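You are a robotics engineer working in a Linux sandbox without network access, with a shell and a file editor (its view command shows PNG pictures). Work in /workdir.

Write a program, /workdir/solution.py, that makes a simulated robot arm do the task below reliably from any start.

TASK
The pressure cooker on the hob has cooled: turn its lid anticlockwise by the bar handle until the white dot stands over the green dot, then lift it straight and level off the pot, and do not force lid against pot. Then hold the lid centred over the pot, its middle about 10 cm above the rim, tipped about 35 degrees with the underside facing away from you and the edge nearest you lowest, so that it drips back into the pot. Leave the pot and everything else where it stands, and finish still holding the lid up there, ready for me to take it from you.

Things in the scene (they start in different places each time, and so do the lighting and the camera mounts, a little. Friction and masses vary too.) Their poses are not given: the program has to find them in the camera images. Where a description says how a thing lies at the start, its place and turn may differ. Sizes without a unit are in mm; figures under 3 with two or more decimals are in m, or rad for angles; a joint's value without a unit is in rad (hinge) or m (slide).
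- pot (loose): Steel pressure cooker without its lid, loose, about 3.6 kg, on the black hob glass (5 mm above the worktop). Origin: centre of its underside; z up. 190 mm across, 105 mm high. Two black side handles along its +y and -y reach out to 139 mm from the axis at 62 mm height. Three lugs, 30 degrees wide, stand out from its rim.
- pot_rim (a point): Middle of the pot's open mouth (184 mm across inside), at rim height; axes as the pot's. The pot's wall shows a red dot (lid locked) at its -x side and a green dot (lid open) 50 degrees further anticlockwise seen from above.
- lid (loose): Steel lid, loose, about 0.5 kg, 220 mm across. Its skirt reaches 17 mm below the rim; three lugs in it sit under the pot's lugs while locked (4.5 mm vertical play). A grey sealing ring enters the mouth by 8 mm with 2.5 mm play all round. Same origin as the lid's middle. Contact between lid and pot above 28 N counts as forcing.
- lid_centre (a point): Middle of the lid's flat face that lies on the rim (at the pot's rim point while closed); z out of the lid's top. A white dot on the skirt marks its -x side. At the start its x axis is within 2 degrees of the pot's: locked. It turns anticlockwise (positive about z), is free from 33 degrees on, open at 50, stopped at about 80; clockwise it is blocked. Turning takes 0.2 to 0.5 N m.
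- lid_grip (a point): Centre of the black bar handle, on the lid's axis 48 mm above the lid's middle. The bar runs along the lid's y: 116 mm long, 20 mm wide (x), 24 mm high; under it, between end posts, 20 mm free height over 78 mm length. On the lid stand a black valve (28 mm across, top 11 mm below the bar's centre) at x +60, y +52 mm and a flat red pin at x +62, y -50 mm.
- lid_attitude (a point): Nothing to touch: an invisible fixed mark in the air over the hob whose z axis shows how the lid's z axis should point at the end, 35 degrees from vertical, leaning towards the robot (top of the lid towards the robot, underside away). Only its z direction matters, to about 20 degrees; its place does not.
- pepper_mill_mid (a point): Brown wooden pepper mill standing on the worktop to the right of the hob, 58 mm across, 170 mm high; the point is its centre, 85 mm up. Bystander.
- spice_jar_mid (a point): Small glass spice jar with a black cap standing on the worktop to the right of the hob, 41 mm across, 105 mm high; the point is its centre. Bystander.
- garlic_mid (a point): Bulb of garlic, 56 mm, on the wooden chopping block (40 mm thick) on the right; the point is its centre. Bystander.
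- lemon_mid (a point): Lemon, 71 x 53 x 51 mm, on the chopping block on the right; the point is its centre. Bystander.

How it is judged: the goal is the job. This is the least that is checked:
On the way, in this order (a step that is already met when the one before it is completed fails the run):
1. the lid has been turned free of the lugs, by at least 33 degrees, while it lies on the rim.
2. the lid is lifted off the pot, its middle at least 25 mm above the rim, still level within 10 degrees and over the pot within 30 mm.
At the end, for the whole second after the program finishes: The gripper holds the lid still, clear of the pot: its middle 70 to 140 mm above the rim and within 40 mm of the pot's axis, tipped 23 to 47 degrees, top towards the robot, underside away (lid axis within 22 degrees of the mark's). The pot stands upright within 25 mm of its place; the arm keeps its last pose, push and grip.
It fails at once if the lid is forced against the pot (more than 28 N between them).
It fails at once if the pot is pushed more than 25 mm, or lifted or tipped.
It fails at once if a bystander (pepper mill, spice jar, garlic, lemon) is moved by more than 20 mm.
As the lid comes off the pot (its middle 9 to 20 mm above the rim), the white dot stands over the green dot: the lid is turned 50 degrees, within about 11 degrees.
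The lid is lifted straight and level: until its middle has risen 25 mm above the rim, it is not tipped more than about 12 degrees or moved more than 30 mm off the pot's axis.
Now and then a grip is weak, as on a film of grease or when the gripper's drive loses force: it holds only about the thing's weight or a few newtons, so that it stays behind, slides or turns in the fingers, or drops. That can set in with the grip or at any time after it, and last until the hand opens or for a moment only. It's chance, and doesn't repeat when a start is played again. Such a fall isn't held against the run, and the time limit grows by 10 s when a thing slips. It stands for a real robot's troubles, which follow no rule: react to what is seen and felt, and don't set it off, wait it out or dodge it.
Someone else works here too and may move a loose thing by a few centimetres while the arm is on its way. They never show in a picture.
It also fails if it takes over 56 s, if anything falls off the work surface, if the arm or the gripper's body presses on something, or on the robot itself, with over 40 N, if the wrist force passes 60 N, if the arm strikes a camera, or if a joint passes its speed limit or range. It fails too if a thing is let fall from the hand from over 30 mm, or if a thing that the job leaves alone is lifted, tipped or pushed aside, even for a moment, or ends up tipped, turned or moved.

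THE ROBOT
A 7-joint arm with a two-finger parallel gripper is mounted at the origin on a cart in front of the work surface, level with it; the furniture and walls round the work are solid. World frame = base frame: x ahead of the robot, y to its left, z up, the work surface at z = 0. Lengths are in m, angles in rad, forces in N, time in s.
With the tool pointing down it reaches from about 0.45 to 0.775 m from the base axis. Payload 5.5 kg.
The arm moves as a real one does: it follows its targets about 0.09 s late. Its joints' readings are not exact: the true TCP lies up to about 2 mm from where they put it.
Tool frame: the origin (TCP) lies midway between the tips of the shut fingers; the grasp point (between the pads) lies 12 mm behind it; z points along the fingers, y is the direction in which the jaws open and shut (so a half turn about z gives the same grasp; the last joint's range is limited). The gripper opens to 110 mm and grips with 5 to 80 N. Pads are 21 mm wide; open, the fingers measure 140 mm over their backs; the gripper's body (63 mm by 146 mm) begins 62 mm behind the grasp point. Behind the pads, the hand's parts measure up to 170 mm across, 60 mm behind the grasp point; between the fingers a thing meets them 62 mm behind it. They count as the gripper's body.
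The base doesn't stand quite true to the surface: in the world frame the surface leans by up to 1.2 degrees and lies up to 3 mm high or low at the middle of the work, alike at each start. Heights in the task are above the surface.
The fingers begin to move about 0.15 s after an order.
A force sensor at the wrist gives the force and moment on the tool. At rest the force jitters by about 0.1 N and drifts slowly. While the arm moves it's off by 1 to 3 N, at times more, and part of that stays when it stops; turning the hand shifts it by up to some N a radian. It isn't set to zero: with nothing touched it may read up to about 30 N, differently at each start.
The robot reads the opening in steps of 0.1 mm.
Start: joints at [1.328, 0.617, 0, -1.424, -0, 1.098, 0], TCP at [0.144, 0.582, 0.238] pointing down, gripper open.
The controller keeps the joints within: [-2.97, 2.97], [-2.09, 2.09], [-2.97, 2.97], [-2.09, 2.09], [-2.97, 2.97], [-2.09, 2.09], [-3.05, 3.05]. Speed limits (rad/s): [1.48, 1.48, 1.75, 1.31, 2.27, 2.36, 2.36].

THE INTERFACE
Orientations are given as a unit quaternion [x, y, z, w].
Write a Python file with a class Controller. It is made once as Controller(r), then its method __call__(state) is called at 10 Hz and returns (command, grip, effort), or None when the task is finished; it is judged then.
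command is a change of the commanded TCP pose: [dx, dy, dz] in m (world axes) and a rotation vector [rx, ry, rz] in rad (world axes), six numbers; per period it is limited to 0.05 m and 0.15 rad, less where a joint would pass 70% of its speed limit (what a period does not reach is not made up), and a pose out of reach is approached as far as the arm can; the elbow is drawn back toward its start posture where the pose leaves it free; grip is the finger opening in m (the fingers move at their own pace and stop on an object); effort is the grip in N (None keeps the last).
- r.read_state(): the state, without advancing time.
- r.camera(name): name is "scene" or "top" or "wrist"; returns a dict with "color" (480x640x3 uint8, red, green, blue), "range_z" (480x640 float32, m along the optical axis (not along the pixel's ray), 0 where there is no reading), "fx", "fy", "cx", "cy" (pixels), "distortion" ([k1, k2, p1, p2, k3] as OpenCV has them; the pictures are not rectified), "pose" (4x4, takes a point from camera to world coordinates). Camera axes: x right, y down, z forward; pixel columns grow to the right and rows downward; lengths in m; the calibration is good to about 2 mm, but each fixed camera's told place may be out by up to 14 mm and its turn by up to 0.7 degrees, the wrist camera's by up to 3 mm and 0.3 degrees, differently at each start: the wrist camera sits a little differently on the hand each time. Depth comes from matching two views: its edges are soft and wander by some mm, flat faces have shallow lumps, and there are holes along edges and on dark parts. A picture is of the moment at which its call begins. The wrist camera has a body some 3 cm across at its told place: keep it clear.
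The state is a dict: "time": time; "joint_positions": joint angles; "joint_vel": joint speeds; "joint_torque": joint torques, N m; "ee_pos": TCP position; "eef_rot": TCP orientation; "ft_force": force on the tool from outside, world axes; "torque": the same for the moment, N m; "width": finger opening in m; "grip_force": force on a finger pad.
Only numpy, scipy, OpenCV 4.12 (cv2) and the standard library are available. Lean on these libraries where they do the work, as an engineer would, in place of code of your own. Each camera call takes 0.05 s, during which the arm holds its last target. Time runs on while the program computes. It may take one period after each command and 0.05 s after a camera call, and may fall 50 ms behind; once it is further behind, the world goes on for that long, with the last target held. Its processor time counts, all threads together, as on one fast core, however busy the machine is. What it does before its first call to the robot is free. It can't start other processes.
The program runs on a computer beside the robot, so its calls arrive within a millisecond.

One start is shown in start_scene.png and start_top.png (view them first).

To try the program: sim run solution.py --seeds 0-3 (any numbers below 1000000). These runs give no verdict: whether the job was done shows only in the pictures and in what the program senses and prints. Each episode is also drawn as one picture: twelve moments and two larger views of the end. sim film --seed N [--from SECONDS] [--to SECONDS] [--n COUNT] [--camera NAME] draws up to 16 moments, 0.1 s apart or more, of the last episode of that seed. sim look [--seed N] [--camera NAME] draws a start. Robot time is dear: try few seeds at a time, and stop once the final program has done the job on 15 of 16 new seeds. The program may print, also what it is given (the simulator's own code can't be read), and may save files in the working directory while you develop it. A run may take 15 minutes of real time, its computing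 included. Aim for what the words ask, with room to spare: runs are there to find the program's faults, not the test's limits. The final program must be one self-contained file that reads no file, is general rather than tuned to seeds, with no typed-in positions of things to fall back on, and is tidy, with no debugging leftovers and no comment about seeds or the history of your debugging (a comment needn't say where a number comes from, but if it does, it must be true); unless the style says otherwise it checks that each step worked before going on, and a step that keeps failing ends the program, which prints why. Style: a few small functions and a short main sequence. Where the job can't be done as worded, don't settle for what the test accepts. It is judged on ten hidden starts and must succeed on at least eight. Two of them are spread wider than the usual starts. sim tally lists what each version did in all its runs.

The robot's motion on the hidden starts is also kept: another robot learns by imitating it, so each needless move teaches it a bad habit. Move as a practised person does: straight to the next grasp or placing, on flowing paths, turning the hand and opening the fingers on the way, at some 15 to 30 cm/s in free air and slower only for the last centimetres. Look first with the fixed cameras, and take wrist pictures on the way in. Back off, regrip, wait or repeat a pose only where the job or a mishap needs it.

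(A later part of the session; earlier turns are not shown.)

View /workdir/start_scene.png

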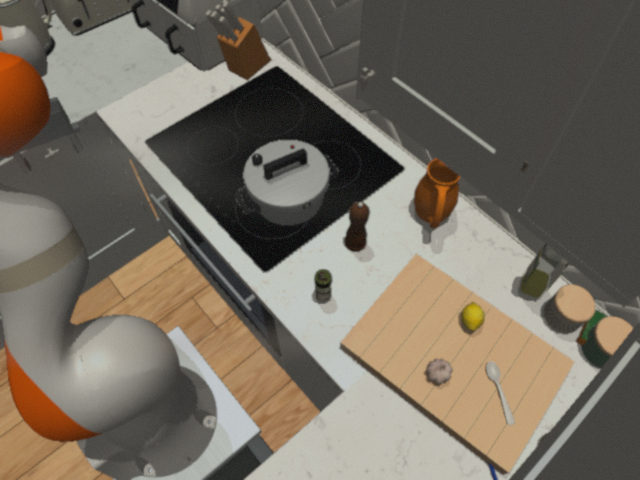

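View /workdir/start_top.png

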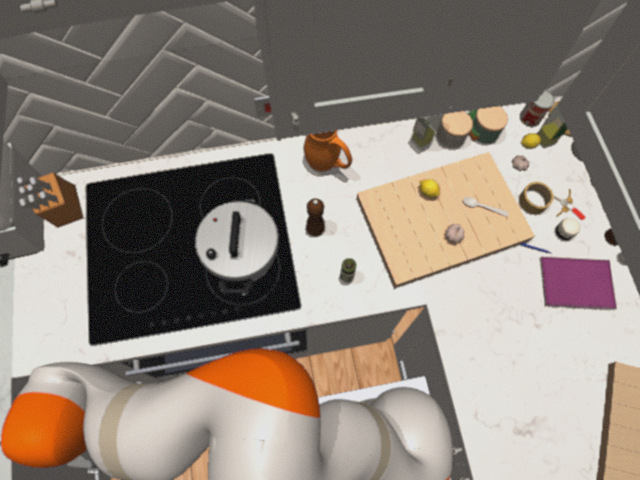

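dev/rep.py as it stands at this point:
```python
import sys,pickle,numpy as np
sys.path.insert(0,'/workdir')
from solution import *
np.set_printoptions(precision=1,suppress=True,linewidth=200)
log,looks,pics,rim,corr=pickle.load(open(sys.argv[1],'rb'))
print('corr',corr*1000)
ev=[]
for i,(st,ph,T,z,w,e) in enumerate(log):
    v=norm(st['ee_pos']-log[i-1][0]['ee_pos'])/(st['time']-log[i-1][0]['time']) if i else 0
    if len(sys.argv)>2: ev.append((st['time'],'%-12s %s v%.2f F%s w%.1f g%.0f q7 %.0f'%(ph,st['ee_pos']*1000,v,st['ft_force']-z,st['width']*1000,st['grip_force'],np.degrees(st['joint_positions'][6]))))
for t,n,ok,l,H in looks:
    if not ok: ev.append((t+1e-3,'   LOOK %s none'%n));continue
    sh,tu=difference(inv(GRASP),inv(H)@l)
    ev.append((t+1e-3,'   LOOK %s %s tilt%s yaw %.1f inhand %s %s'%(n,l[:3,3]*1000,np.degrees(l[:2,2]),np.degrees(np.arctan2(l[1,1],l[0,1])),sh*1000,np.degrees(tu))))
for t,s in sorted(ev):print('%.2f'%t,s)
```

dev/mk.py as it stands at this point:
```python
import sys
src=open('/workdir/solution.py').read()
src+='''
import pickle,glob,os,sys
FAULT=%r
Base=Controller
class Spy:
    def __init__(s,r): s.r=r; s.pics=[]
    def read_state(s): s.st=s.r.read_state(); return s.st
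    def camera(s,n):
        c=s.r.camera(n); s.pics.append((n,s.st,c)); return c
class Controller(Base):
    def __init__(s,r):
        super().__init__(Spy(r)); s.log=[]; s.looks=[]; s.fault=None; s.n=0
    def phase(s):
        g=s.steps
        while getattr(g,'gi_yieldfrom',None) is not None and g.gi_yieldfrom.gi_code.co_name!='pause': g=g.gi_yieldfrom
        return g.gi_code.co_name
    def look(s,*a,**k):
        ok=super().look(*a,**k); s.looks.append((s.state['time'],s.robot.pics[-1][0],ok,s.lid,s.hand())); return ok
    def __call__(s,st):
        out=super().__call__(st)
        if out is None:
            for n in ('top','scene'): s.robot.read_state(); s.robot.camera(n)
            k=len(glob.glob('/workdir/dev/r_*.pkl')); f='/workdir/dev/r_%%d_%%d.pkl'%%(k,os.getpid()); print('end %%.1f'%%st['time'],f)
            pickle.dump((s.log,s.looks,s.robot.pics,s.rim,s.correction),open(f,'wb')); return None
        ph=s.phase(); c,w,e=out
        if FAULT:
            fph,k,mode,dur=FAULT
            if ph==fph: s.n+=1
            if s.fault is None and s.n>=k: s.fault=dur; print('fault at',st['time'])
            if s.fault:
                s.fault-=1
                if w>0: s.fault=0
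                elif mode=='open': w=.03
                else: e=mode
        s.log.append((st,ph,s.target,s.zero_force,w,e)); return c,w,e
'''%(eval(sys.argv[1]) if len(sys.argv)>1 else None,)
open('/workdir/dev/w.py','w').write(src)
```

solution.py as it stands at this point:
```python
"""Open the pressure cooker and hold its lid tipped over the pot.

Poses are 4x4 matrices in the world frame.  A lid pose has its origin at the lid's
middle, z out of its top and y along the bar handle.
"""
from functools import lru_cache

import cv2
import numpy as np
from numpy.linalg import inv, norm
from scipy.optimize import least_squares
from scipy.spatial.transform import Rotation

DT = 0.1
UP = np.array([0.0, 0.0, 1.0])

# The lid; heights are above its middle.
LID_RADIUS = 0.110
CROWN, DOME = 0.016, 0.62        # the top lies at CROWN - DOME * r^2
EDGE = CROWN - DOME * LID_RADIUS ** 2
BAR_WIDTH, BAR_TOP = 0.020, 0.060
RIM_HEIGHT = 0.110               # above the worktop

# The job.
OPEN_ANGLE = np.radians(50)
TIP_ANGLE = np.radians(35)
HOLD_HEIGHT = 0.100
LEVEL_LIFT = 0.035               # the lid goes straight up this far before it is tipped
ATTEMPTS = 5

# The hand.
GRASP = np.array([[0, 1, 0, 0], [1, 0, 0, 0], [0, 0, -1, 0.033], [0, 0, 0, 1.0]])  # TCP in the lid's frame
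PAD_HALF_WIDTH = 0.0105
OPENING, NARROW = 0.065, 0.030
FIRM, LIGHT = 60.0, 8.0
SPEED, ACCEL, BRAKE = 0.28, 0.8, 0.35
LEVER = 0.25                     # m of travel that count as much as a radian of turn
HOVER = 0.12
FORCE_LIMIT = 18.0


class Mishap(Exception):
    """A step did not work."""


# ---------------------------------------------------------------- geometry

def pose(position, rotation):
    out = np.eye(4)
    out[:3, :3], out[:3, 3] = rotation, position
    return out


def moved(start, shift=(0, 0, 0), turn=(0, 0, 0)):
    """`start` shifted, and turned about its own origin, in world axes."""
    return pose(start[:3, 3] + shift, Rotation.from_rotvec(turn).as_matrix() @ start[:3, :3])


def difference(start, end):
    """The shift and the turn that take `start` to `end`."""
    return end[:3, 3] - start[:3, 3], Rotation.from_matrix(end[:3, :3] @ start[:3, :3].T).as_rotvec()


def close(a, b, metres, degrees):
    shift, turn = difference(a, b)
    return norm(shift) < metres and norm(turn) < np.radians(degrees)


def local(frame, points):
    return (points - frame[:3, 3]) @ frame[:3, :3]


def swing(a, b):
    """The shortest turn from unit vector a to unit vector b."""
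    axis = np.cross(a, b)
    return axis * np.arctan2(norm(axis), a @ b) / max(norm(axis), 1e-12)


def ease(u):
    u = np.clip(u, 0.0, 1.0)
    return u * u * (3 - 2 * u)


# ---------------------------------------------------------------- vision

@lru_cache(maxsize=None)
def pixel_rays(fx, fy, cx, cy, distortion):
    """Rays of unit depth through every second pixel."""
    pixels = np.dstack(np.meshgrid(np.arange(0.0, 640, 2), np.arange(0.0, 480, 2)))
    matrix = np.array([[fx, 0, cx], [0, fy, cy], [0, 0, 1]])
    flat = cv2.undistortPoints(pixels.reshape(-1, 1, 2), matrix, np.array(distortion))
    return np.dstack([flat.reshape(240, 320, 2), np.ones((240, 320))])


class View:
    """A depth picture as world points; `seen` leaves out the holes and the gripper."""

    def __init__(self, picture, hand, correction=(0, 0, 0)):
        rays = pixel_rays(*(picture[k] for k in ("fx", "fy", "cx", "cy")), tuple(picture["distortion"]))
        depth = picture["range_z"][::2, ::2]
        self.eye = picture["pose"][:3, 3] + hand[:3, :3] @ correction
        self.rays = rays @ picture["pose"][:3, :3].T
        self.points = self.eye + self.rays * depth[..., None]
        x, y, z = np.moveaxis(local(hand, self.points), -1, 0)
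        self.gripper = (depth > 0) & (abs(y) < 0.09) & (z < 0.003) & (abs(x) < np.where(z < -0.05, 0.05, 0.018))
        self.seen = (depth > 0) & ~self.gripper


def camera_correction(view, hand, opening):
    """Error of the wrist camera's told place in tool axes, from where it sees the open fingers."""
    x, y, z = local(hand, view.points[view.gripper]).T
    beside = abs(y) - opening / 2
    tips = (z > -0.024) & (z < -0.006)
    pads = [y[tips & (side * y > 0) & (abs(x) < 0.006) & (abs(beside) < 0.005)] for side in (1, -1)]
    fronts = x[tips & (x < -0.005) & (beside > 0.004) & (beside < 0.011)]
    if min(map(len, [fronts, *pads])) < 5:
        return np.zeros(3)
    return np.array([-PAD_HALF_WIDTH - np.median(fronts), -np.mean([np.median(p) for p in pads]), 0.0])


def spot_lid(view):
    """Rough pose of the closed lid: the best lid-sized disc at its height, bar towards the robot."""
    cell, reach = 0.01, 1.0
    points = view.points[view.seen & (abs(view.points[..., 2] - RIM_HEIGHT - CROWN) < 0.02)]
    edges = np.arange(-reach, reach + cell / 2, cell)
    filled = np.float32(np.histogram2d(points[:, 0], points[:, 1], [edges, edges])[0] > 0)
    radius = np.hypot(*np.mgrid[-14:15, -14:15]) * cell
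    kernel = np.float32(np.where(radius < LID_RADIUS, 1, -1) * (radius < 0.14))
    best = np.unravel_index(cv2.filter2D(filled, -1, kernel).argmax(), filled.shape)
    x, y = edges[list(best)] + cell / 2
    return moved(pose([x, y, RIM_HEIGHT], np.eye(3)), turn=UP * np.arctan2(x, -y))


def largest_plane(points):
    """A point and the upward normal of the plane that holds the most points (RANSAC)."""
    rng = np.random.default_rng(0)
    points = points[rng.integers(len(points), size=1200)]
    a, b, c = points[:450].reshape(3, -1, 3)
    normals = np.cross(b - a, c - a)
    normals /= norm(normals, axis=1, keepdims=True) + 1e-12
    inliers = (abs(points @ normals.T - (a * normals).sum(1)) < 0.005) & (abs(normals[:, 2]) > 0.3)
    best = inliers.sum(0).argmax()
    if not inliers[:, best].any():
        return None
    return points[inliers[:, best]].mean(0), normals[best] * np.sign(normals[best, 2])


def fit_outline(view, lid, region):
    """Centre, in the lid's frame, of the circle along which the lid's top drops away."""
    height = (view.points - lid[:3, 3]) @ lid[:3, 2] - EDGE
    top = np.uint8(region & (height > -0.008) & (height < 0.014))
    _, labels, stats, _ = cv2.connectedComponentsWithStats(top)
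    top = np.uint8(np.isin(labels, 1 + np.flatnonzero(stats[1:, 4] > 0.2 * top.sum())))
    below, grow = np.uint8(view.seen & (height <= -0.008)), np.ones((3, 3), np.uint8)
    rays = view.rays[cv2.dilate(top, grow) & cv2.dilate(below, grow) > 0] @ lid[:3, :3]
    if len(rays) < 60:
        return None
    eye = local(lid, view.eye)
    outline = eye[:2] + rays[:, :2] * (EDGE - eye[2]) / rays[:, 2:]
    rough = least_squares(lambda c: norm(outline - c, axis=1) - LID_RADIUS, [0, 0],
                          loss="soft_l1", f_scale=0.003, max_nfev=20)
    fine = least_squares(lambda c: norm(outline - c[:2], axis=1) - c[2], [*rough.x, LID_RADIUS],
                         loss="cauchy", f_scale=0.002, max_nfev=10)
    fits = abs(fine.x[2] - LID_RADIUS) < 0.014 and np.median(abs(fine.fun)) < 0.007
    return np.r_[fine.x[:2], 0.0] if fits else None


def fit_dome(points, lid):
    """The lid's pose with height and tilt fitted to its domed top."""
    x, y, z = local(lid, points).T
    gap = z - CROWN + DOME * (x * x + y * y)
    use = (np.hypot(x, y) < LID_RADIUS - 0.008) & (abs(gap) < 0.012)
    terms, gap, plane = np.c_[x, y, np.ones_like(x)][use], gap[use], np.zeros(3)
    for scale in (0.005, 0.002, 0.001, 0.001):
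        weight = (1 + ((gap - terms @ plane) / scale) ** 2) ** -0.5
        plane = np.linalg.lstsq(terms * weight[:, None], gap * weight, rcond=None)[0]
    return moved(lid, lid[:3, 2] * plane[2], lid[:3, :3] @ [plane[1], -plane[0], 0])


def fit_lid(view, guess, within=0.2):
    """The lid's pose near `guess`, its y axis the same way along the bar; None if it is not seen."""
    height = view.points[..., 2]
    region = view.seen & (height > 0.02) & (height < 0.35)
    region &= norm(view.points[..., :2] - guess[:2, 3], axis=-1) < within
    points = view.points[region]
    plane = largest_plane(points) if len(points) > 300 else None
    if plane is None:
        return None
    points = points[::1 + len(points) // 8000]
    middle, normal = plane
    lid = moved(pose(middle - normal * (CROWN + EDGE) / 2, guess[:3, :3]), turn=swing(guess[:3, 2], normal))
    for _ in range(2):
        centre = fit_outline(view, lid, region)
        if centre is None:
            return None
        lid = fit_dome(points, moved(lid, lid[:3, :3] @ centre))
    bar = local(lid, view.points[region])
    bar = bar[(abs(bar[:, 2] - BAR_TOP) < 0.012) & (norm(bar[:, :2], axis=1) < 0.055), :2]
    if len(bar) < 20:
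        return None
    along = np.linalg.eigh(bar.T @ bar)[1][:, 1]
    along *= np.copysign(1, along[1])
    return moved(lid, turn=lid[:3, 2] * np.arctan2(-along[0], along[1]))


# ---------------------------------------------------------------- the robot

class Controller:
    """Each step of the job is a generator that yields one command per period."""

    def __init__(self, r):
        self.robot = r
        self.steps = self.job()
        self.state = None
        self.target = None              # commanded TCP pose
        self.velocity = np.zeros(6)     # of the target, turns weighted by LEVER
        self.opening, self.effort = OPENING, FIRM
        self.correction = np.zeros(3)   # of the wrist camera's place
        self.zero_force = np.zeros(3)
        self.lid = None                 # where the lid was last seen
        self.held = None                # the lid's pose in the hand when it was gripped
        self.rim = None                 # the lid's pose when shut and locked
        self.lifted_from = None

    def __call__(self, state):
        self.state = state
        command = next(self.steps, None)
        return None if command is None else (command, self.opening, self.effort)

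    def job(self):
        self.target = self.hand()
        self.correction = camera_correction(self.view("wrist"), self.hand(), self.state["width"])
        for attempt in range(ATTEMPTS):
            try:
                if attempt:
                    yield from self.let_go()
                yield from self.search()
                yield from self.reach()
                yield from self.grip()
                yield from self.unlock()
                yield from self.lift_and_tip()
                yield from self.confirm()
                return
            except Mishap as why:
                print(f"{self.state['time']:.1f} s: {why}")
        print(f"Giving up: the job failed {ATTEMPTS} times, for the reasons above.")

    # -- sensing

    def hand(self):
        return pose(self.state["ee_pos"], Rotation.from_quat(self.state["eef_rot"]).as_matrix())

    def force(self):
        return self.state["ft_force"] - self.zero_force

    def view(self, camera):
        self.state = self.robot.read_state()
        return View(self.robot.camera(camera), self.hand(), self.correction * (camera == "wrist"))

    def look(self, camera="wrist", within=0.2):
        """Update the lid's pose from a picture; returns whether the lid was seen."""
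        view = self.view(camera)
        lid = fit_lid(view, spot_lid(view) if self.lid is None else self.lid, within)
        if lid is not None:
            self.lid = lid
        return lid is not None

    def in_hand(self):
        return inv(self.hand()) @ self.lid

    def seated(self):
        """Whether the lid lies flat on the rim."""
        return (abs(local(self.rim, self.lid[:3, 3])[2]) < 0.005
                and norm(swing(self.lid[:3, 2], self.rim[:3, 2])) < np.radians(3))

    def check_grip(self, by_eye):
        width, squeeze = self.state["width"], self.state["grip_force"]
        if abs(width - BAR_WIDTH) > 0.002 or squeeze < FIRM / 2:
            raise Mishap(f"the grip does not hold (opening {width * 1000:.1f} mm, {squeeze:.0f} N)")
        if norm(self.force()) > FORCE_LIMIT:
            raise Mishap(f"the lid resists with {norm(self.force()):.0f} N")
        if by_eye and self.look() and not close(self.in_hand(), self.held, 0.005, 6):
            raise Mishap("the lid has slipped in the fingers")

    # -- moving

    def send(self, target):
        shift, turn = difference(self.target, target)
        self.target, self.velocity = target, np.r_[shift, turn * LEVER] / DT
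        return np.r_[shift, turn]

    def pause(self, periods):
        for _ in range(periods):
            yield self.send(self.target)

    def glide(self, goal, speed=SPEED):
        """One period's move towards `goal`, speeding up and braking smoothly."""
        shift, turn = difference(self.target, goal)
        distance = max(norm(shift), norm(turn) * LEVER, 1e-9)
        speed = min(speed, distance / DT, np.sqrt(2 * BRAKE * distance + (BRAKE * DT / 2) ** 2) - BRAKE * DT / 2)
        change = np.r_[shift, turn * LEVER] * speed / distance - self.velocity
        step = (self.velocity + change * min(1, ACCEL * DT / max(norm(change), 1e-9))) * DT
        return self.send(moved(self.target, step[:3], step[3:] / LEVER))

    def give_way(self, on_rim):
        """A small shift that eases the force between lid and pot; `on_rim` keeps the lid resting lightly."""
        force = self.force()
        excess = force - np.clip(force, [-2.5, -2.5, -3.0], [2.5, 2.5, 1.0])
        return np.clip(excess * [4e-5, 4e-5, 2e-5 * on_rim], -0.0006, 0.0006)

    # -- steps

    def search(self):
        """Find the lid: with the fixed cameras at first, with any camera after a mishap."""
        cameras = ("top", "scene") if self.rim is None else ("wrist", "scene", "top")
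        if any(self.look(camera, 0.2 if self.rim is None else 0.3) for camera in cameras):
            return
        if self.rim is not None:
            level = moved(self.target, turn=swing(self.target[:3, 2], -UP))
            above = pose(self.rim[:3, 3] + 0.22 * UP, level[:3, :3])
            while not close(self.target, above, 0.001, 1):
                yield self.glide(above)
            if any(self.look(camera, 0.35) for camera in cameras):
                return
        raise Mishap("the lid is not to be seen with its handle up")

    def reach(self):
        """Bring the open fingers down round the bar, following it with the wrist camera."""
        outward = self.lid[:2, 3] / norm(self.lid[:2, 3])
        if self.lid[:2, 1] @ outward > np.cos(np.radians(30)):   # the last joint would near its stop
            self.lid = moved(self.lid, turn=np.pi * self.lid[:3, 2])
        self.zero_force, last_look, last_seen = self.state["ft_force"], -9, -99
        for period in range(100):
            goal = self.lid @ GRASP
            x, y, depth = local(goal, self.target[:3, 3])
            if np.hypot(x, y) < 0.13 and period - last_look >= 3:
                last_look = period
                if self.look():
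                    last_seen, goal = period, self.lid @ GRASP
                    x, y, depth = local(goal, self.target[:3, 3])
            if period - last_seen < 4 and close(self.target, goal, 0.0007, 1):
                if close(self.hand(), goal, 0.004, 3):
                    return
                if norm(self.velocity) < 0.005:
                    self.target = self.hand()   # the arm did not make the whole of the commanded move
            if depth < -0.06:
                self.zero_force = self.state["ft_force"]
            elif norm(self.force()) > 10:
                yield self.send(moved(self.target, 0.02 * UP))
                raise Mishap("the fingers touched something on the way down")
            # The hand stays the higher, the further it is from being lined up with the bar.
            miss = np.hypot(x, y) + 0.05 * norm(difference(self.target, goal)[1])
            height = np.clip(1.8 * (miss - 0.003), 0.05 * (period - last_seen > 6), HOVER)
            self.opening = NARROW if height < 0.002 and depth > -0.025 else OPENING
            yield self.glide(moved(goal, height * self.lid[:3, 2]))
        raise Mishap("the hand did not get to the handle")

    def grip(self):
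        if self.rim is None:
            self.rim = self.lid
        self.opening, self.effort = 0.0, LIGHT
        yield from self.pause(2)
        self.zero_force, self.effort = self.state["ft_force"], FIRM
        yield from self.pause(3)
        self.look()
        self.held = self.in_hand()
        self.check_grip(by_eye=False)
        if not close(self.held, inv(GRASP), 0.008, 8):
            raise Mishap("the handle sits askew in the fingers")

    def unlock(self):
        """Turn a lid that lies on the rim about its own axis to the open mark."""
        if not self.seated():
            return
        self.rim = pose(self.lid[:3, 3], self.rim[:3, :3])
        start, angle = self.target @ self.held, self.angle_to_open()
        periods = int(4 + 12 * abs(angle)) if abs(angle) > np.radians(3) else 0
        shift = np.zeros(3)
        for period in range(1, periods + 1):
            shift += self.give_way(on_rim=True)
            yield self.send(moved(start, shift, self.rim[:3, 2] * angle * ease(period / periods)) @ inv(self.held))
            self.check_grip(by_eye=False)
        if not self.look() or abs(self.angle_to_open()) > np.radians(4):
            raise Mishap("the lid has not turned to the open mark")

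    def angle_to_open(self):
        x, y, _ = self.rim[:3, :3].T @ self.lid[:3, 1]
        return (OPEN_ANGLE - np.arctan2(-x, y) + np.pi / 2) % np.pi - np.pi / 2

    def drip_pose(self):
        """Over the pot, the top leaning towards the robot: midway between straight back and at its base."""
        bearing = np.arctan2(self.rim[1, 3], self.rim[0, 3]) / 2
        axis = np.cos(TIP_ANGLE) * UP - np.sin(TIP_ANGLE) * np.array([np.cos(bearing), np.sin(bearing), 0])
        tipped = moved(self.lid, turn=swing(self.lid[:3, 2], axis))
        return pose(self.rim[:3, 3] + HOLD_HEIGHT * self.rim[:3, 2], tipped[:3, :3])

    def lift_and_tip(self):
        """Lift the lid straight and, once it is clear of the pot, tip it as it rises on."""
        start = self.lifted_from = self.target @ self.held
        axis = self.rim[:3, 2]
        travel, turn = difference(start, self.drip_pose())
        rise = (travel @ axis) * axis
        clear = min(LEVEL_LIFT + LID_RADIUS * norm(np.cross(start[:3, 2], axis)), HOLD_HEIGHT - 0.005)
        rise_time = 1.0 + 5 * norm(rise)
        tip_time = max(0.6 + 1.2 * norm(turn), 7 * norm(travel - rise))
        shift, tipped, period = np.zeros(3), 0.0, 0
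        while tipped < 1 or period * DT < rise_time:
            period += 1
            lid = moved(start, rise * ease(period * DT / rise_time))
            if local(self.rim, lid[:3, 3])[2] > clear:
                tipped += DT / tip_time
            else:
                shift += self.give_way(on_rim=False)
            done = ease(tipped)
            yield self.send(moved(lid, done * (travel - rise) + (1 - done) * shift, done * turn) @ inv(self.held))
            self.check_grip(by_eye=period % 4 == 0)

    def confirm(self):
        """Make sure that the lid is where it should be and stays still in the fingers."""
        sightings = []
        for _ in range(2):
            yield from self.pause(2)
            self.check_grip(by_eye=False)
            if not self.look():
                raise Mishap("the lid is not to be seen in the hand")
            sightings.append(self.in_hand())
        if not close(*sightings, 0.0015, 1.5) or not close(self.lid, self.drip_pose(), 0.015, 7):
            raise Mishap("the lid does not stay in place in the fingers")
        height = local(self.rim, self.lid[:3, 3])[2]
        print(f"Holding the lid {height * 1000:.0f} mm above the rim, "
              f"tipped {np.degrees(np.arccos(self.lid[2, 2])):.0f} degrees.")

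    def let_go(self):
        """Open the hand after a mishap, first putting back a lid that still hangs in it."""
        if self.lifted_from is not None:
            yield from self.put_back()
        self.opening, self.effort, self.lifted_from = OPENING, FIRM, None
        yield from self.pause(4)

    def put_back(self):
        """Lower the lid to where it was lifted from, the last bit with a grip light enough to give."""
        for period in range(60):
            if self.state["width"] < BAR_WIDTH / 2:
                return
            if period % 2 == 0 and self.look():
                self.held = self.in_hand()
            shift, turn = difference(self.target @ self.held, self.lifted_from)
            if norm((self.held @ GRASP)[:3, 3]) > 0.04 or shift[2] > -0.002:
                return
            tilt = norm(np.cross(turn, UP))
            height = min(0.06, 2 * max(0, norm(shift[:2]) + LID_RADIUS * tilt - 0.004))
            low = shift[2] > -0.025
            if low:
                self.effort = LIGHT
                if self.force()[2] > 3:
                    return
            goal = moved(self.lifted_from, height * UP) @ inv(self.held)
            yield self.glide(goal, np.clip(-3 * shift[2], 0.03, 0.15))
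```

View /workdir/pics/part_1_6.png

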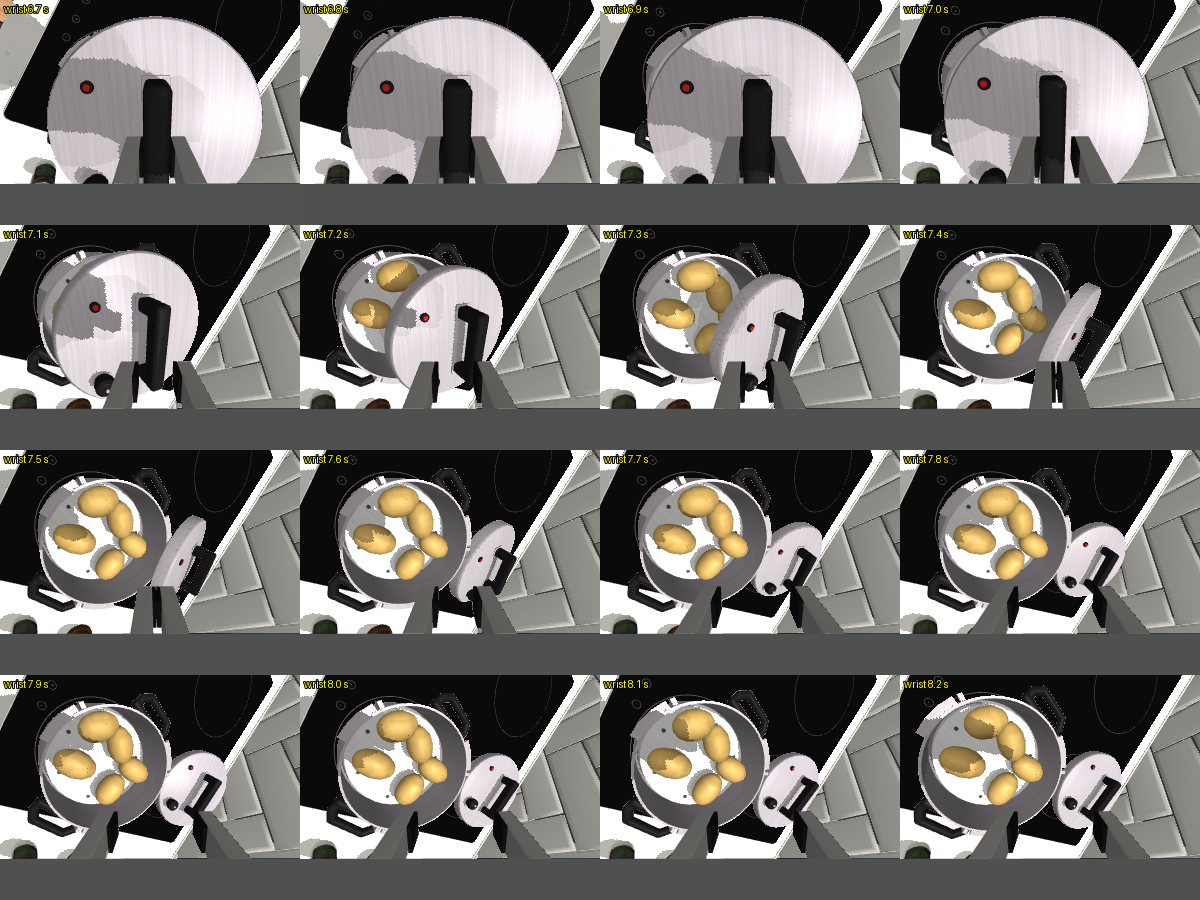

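```bash
cd /workdir; python3 - <<'E'
s=open('solution.py').read()
def rep(a,b):
    global s
    assert s.count(a)==1,a
    s=s.replace(a,b)
rep("BAR_WIDTH, BAR_TOP = 0.020, 0.060","BAR_WIDTH, BAR_MIDDLE, BAR_TOP = 0.020, 0.048, 0.060")
rep("""# The hand.
GRASP = np.array([[0, 1, 0, 0], [1, 0, 0, 0], [0, 0, -1, 0.033], [0, 0, 0, 1.0]])  # TCP in the lid's frame
""","""# The robot.
SHOULDER, HAND_LENGTH = 0.36 * UP, 0.284     # the hand's length is from the wrist joint to the TCP
ARM_SPAN = (0.43, 0.79)                      # usable distance from shoulder to wrist
JAWS = np.array([[0, 1, 0], [1, 0, 0], [0, 0, -1.0]])   # tool axes in the lid's frame, and vice versa
BITE = 0.015                                 # the TCP goes this far past the middle of the bar
""")
rep("""    return u * u * (3 - 2 * u)

""","""    return u * u * (3 - 2 * u)


def bar_middle(lid):
    return lid[:3, 3] + BAR_MIDDLE * lid[:3, 2]


def grasp_pose(lid):
    \"\"\"The hand square on the bar, or leaning a little if only that brings it within reach.\"\"\"
    hand = pose(bar_middle(lid), lid[:3, :3] @ JAWS)
    arm = hand[:3, 3] + (BITE - HAND_LENGTH) * hand[:3, 2] - SHOULDER
    lean = (norm(arm) - np.clip(norm(arm), *ARM_SPAN)) / (HAND_LENGTH - BITE)
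    if abs(lean) > np.radians(16):
        raise Mishap("the lid lies out of reach")
    hand = moved(hand, turn=lean * np.cross(hand[:3, 2], arm / norm(arm)))
    return moved(hand, BITE * hand[:3, 2])

""")
rep("""        self.rim = None     ""","""        self.held_width = None
        self.rim = None     """)
rep("""        return inv(self.hand()) @ self.lid
""","""        \"\"\"The lid's pose in the hand.  The pads square the bar up: it can only slide, or swing about y.\"\"\"
        hand = self.hand()
        x, _, z = hand[:3, :3].T @ self.lid[:3, 2]
        bar = moved(pose(local(hand, bar_middle(self.lid)), JAWS), turn=[0, np.arctan2(-x, -z), 0])
        return moved(bar, -BAR_MIDDLE * bar[:3, 2])

    def height(self, lid):
        \"\"\"Of the lid's middle above the rim.\"\"\"
        return local(self.rim, lid[:3, 3])[2]
""")
rep("""        return (abs(local(self.rim, self.lid[:3, 3])[2]) < 0.005
                and norm(swing(self.lid[:3, 2], self.rim[:3, 2])) < np.radians(3))""",
"""        return abs(self.height(self.lid)) < 0.005 and norm(swing(self.lid[:3, 2], self.rim[:3, 2])) < np.radians(3)""")
rep("if abs(width - BAR_WIDTH) > 0.002 or squeeze","if not BAR_WIDTH - 0.002 < width < self.held_width + 0.0015 or squeeze")
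rep("""            goal = self.lid @ GRASP
            x, y, depth = local(goal, self.target[:3, 3])
            if np.hypot(x, y) < 0.13 and period - last_look >= 3:
                last_look = period
                if self.look():
                    last_seen, goal = period, self.lid @ GRASP
                    x, y, depth = local(goal, self.target[:3, 3])
""","""            if norm(local(self.lid, self.target[:3, 3])[:2]) < 0.13 and period - last_look >= 3:
                last_look = period
                if self.look():
                    last_seen = period
            goal = grasp_pose(self.lid)
            x, y, depth = local(goal, self.target[:3, 3])
""")
rep("moved(goal, height * self.lid[:3, 2])","moved(goal, -height * goal[:3, 2])")
rep("""        yield from self.pause(2)
        self.zero_force, self.effort = self.state["ft_force"], FIRM
        yield from self.pause(3)
        self.look()
        self.held = self.in_hand()
        self.check_grip(by_eye=False)
        if not close(self.held, inv(GRASP), 0.008, 8):
            raise Mishap("the handle sits askew in the fingers")
""","""        yield from self.pause(1)
        self.zero_force = self.state["ft_force"]   # the fingers have not begun to move yet
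        yield from self.pause(1)
        self.effort = FIRM
        yield from self.pause(2)
        self.look()
        self.held, self.held_width = self.in_hand(), min(self.state["width"], BAR_WIDTH + 0.004)
        self.check_grip(by_eye=False)
        if norm(bar_middle(self.held) + BITE * UP) > 0.008:
            raise Mishap("the handle is not squarely between the pads")
""")
rep("if local(self.rim, lid[:3, 3])[2] > clear:","if self.height(lid) > clear:")
rep("""        height = local(self.rim, self.lid[:3, 3])[2]
        print(f"Holding the lid {height * 1000:.0f}""","""        print(f"Holding the lid {self.height(self.lid) * 1000:.0f}""")
a=s.index("    def put_back")
s=s[:a]+'''    def put_back(self):
        """Lower the lid onto the pot, or to where it lay, the last bit with a grip light enough to give."""
        place = self.lifted_from
        if self.height(self.target @ self.held) > 0.02:
            level = moved(place, turn=swing(place[:3, 2], self.rim[:3, 2]))
            place = pose(self.rim[:3, 3], level[:3, :3])
        for period in range(60):
            if period % 2 == 0 and self.look():
                self.held = self.in_hand()
            shift, turn = difference(self.target @ self.held, place)
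            dropped = self.state["width"] < BAR_WIDTH / 2 or bar_middle(self.held)[2] > BAR_TOP - BAR_MIDDLE
            if dropped or shift[2] > -0.002:
                return
            if shift[2] > -0.03:
                self.effort = LIGHT
                if self.force()[2] > 3:
                    return
            miss = norm(shift[:2]) + LID_RADIUS * norm(turn[:2])
            goal = moved(place, np.clip(2 * (miss - 0.004), 0, 0.07) * UP) @ inv(self.held)
            yield self.glide(goal, np.clip(-2.5 * shift[2], 0.03, 0.15))
'''
open('solution.py','w').write(s)
E
sed -i 's/sh,tu=difference(inv(GRASP),inv(H)@l)/sh,tu=difference(pose([0,0,.033],JAWS),inv(H)@l)/' dev/rep.py
python3 - <<'E'
import sys;sys.path.insert(0,'/workdir')
from solution import *
for r in(.4,.6,.83,.86):
    g=grasp_pose(pose([r,0,.022],np.eye(3)));print(g[:3,2],norm(g[:3,3]-.284*g[:3,2]-SHOULDER))
E
mv dev/r_*.pkl dev/old; python3 dev/mk.py "('lift_and_tip',16,'open',2)"; sim run dev/w.py --seeds 6-6;  python3 dev/mk.py "('lift_and_tip',13,5,999)"; sim run dev/w.py --seeds 8-9
```

```text
[-0.10910811  0.         -0.99402989] 0.4299447887284552
[ 0.  0. -1.] 0.6003673875220072
[ 0.14908062  0.         -0.98882505] 0.7902620189450456
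[ 0.2581417   0.         -0.96610706] 0.7911333467131755
seed 6: stopped at 19.88 s: the force at the wrist passed 60 N (19.88 s)
  peaks (forces smoothed over 0.04 s; joint_speed as a share of its limit): {'wrist_N': 65.27, 'joint_speed': 0.7}
  printed:
    4.3 s: the grip does not hold (opening 20.0 mm, 29 N)
    fault at 7.85
    8.1 s: the grip does not hold (opening 28.5 mm, 0 N)
    16.6 s: the lid does not stay in place in the fingers
seed 6 drawn, picture: /workdir/pics/film_20_6.png
1 run
seed 8: stopped at 12.50 s: the program stopped with an error, or used up its computing time (12.5 s)
  peaks (forces smoothed over 0.04 s; joint_speed as a share of its limit): {'wrist_N': 7.7, 'joint_speed': 0.46}
  printed:
    Traceback (most recent call last):
      File "/workdir/dev/w.py", line 509, in __call__
        pickle.dump((s.log,s.looks,s.robot.pics,s.rim,s.correction),open(f,'wb')); return None
        ~~~~~~~~~~~^^^^^^^^^^^^^^^^^^^^^^^^^^^^^^^^^^^^^^^^^^^^^^^^^^^^^^^^^^^^^^
    OSError: [Errno 27] File too large
    fault at 6.25
    6.4 s: the grip does not hold (opening 20.0 mm, 5 N)
    Holding the lid 100 mm above the rim, tipped 35 degrees.
    end 12.3 /workdir/dev/r_0_1592.pkl
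seed 9: stopped at 12.65 s: the program stopped with an error, or used up its computing time (12.65 s)
  peaks (forces smoothed over 0.04 s; joint_speed as a share of its limit): {'wrist_N': 6.93, 'joint_speed': 0.53}
  printed:
    Traceback (most recent call last):
      File "/workdir/dev/w.py", line 509, in __call__
        pickle.dump((s.log,s.looks,s.robot.pics,s.rim,s.correction),open(f,'wb')); return None
        ~~~~~~~~~~~^^^^^^^^^^^^^^^^^^^^^^^^^^^^^^^^^^^^^^^^^^^^^^^^^^^^^^^^^^^^^^
    OSError: [Errno 27] File too large
    fault at 6.55
    6.7 s: the grip does not hold (opening 20.0 mm, 5 N)
    Holding the lid 100 mm above the rim, tipped 35 degrees.
    end 12.5 /workdir/dev/r_1_1591.pkl
seed 8 drawn, picture: /workdir/pics/film_22_8.png
seed 9 drawn, picture: /workdir/pics/film_22_9.png
2 run
```

```bash
cd /workdir; rm -f dev/r_*.pkl; python3 - <<'E'
s=open('dev/mk.py').read()
s=s.replace("s.fault=None; s.n=0","s.fault=None; s.n=0; s.name='/workdir/dev/r_%%d.pkl'%%os.getpid(); s.f=open(s.name,'wb'); print(s.name)")
s=s.replace("s.pics.append((n,s.st,c))","s.pics=[(n,s.st,c)]")
s=s.replace("s.looks.append((s.state['time'],s.robot.pics[-1][0],ok,s.lid,s.hand()))","s.put('look',(s.state['time'],s.robot.pics[-1][0],ok,s.lid,s.hand()))")
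a=s.index("        if out is None:");b=s.index("        ph=s.phase()")
s=s[:a]+"        if out is None: return None\n"+s[b:]
s=s.replace("s.log.append((st,ph,s.target,s.zero_force,w,e))","s.put('log',(st,ph,s.target,s.zero_force,w,e))")
s=s.replace("    def phase(s):","    def put(s,k,v): pickle.dump((k,v),s.f); s.f.flush()\n    def phase(s):")
open('dev/mk.py','w').write(s)
s=open('dev/rep.py').read()
s=s.replace("log,looks,pics,rim,corr=pickle.load(open(sys.argv[1],'rb'))\nprint('corr',corr*1000)","""f=open(sys.argv[1],'rb');D={'log':[],'look':[]}
while 1:
    try:k,v=pickle.load(f);D[k].append(v)
    except EOFError:break
log,looks=D['log'],D['look']""").replace("q7 %.0f'","q%s'").replace("np.degrees(st['joint_positions'][6])","np.degrees(st['joint_positions']).round()")
open('dev/rep.py','w').write(s)
E
sim film --seed 6 --from 8.5 --to 19.8 --n 16
```

View /workdir/pics/film_20_6.png

View /workdir/pics/part_2_6.png

```text
picture: /workdir/pics/part_2_6.png
```

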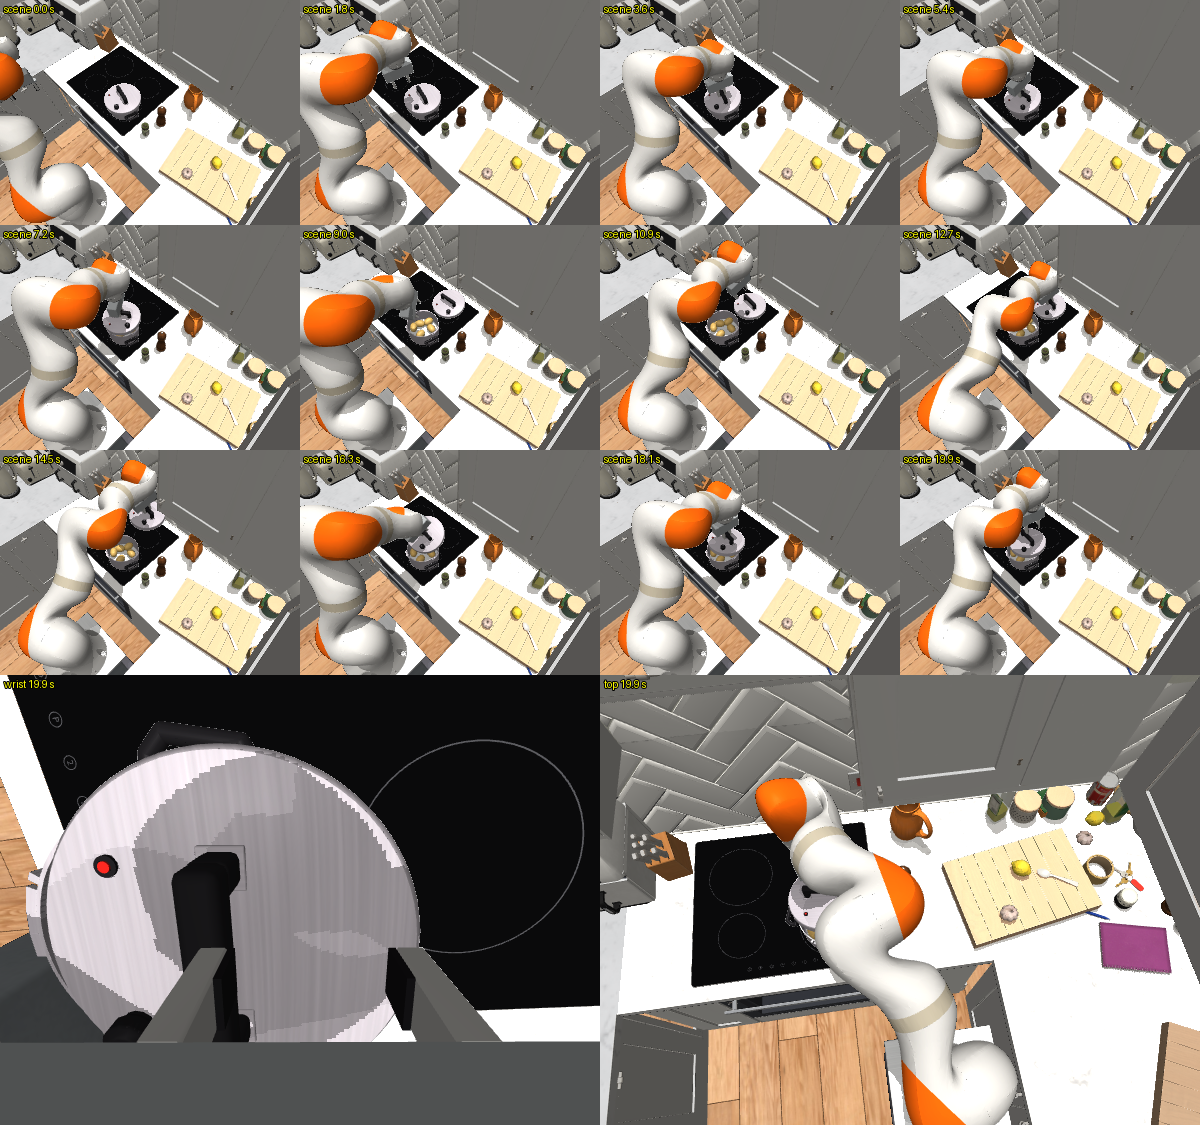

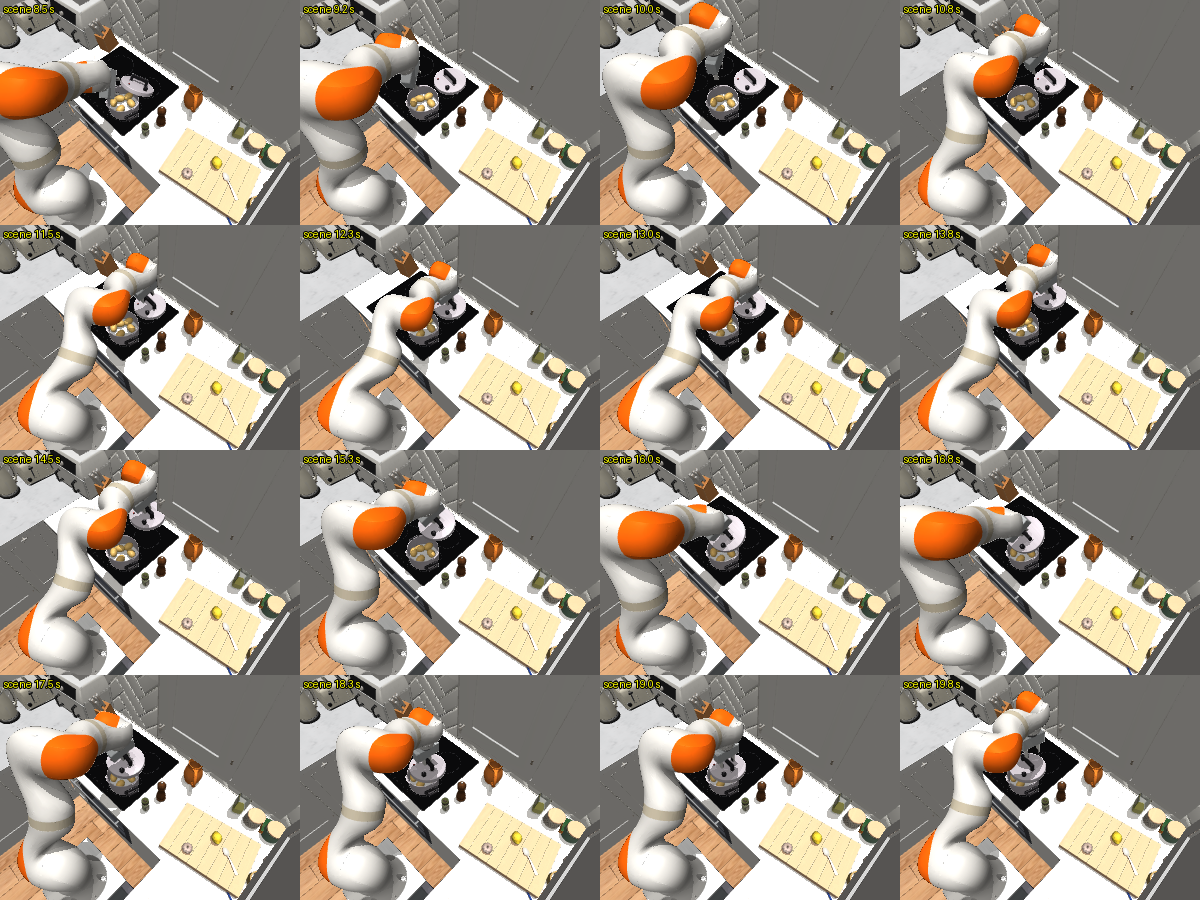

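```bash
cd /workdir; python3 - <<'E'
import sys,glob,pickle;sys.path.insert(0,'/workdir')
from solution import *
for f in glob.glob('dev/old/r_*'):
    log=pickle.load(open(f,'rb'))[0];o=[]
    for i in range(2,len(log)):
        st=log[i][0];T=log[i-1][2];sh,tu=difference(log[i-2][2],T)
        H=pose(st['ee_pos'],Rotation.from_quat(st['eef_rot']).as_matrix())
        a,b=difference(moved(T,-.77*sh,-.77*tu),H)
        e=norm(np.r_[a,b*LEVER]);sl=.0006+.1*norm(np.r_[sh,tu*LEVER])+1.3e-4*norm(st['ft_force']-log[i][3])
        o.append((e/sl,st['time'],log[i][1],e*1000))
    print(f,[(round(a,2),round(t,2),p,round(e,1)) for a,t,p,e in np.array(sorted(o)[-3:],object)])
E
python3 - <<'E'
s=open('/workdir/solution.py').read()
def rep(a,b):
    global s
    assert s.count(a)==1,a
    s=s.replace(a,b)
rep("""        self.state = state
        command""","""        self.state = state
        self.follow_arm()
        command""")
rep("""        self.state = None
        self.target = None              # commanded TCP pose
""","""        self.state = r.read_state()
        self.target = self.hand()       # commanded TCP pose
""")
rep("""        self.target = self.hand()
        self.correction = camera""","""        self.correction = camera""")
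rep("self.zero_force = np.zeros(3)",'self.zero_force = self.state["ft_force"]')
rep("""    def send(self, target):""","""    def follow_arm(self):
        \"\"\"Keep `target` true when the joints' speed limits have cut a command short.\"\"\"
        behind = LAG * self.velocity
        shift, turn = difference(moved(self.target, -behind[:3], -behind[3:] / LEVER), self.hand())
        error = norm(np.r_[shift, turn * LEVER])
        slack = 0.0006 + 0.13 * norm(behind) + COMPLIANCE * norm(self.force())
        if error > slack:
            self.target = moved(self.target, shift * (1 - slack / error), turn * (1 - slack / error))

    def send(self, target):""")
rep("HOVER = 0.12\n","LAG, COMPLIANCE = 0.077, 1.3e-4  # how the arm trails its target: s, and m per N at most\nHOVER = 0.12\n")
rep("""            if period - last_seen < 4 and close(self.target, goal, 0.0007, 1):
                if close(self.hand(), goal, 0.004, 3):
                    return
                if norm(self.velocity) < 0.005:
                    self.target = self.hand()   # the arm did not make the whole of the commanded move
            if depth < -0.06:
                self.zero_force = self.state["ft_force"]
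            elif norm(self.force()) > 10:
                yield self.send(moved(self.target, 0.02 * UP))
                raise Mishap("the fingers touched something on the way down")
""","""            if norm(self.force()) > 10:
                yield self.send(moved(self.target, -0.02 * goal[:3, 2]))
                raise Mishap("the hand touched something on the way to the handle")
            if depth < -0.06:
                self.zero_force = self.state["ft_force"]
            if period - last_seen < 4 and close(self.target, goal, 0.0007, 1) and close(self.hand(), goal, 0.004, 3):
                return
""")
rep("7 * norm(travel - rise)","9 * norm(travel - rise)")
rep("""        shift, tipped, period = np.zeros(3), 0.0, 0
        while tipped < 1 or period * DT < rise_time:
            period += 1
""","""        end = moved(start, travel, turn) @ inv(self.held)
        shift, tipped = np.zeros(3), 0.0
        for period in range(1, 80):
""")
rep("""            self.check_grip(by_eye=period % 4 == 0)
""","""            self.check_grip(by_eye=period % 4 == 0)
            if tipped >= 1 and close(self.hand(), end, 0.004, 2):
                return
        raise Mishap("the arm did not get the lid over the pot")
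""")
open('/workdir/solution.py','w').write(s)
E
python3 dev/mk.py "('lift_and_tip',16,'open',2)"; sim run dev/w.py --seeds 6-6
```

```text
dev/old/r_3_1293.pkl [(np.float64(0.47), 7.15, 'confirm', np.float64(0.5)), (np.float64(0.66), 4.9, 'lift_and_tip', np.float64(0.7)), (np.float64(0.69), 7.05, 'confirm', np.float64(0.8))]
dev/old/r_0_1295.pkl [(np.float64(0.54), 7.25, 'confirm', np.float64(0.6)), (np.float64(0.59), 5.0, 'lift_and_tip', np.float64(0.7)), (np.float64(0.73), 7.15, 'confirm', np.float64(0.9))]
dev/old/r_0_1422.pkl [(np.float64(2.93), 9.15, 'grip', np.float64(2.0)), (np.float64(2.95), 9.25, 'grip', np.float64(2.0)), (np.float64(3.33), 9.05, 'grip', np.float64(2.0))]
dev/old/r_1_1292.pkl [(np.float64(0.59), 5.0, 'lift_and_tip', np.float64(0.7)), (np.float64(0.65), 3.25, 'grip', np.float64(0.4)), (np.float64(0.79), 7.15, 'confirm', np.float64(1.0))]
dev/old/r_2_1302.pkl [(np.float64(0.45), 1.75, 'reach', np.float64(1.5)), (np.float64(0.54), 5.0, 'lift_and_tip', np.float64(0.7)), (np.float64(0.62), 7.15, 'confirm', np.float64(0.9))]
dev/old/r_1_1420.pkl [(np.float64(3.89), 9.1, 'grip', np.float64(4.5)), (np.float64(5.61), 9.25, 'grip', np.float64(4.3)), (np.float64(7.25), 9.35, 'grip', np.float64(4.4))]
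seed 6: ran (22.6 s)
  peaks (forces smoothed over 0.04 s; joint_speed as a share of its limit): {'wrist_N': 47.4, 'joint_speed': 0.7}
  printed:
    /workdir/dev/r_1685.pkl
    fault at 6.7
    7.0 s: the grip does not hold (opening 28.5 mm, 0 N)
    7.5 s: the lid lies out of reach
    15.7 s: the lid does not stay in place in the fingers
    Holding the lid 99 mm above the rim, tipped 35 degrees.
seed 6 drawn, picture: /workdir/pics/film_23_6.png
1 run
```

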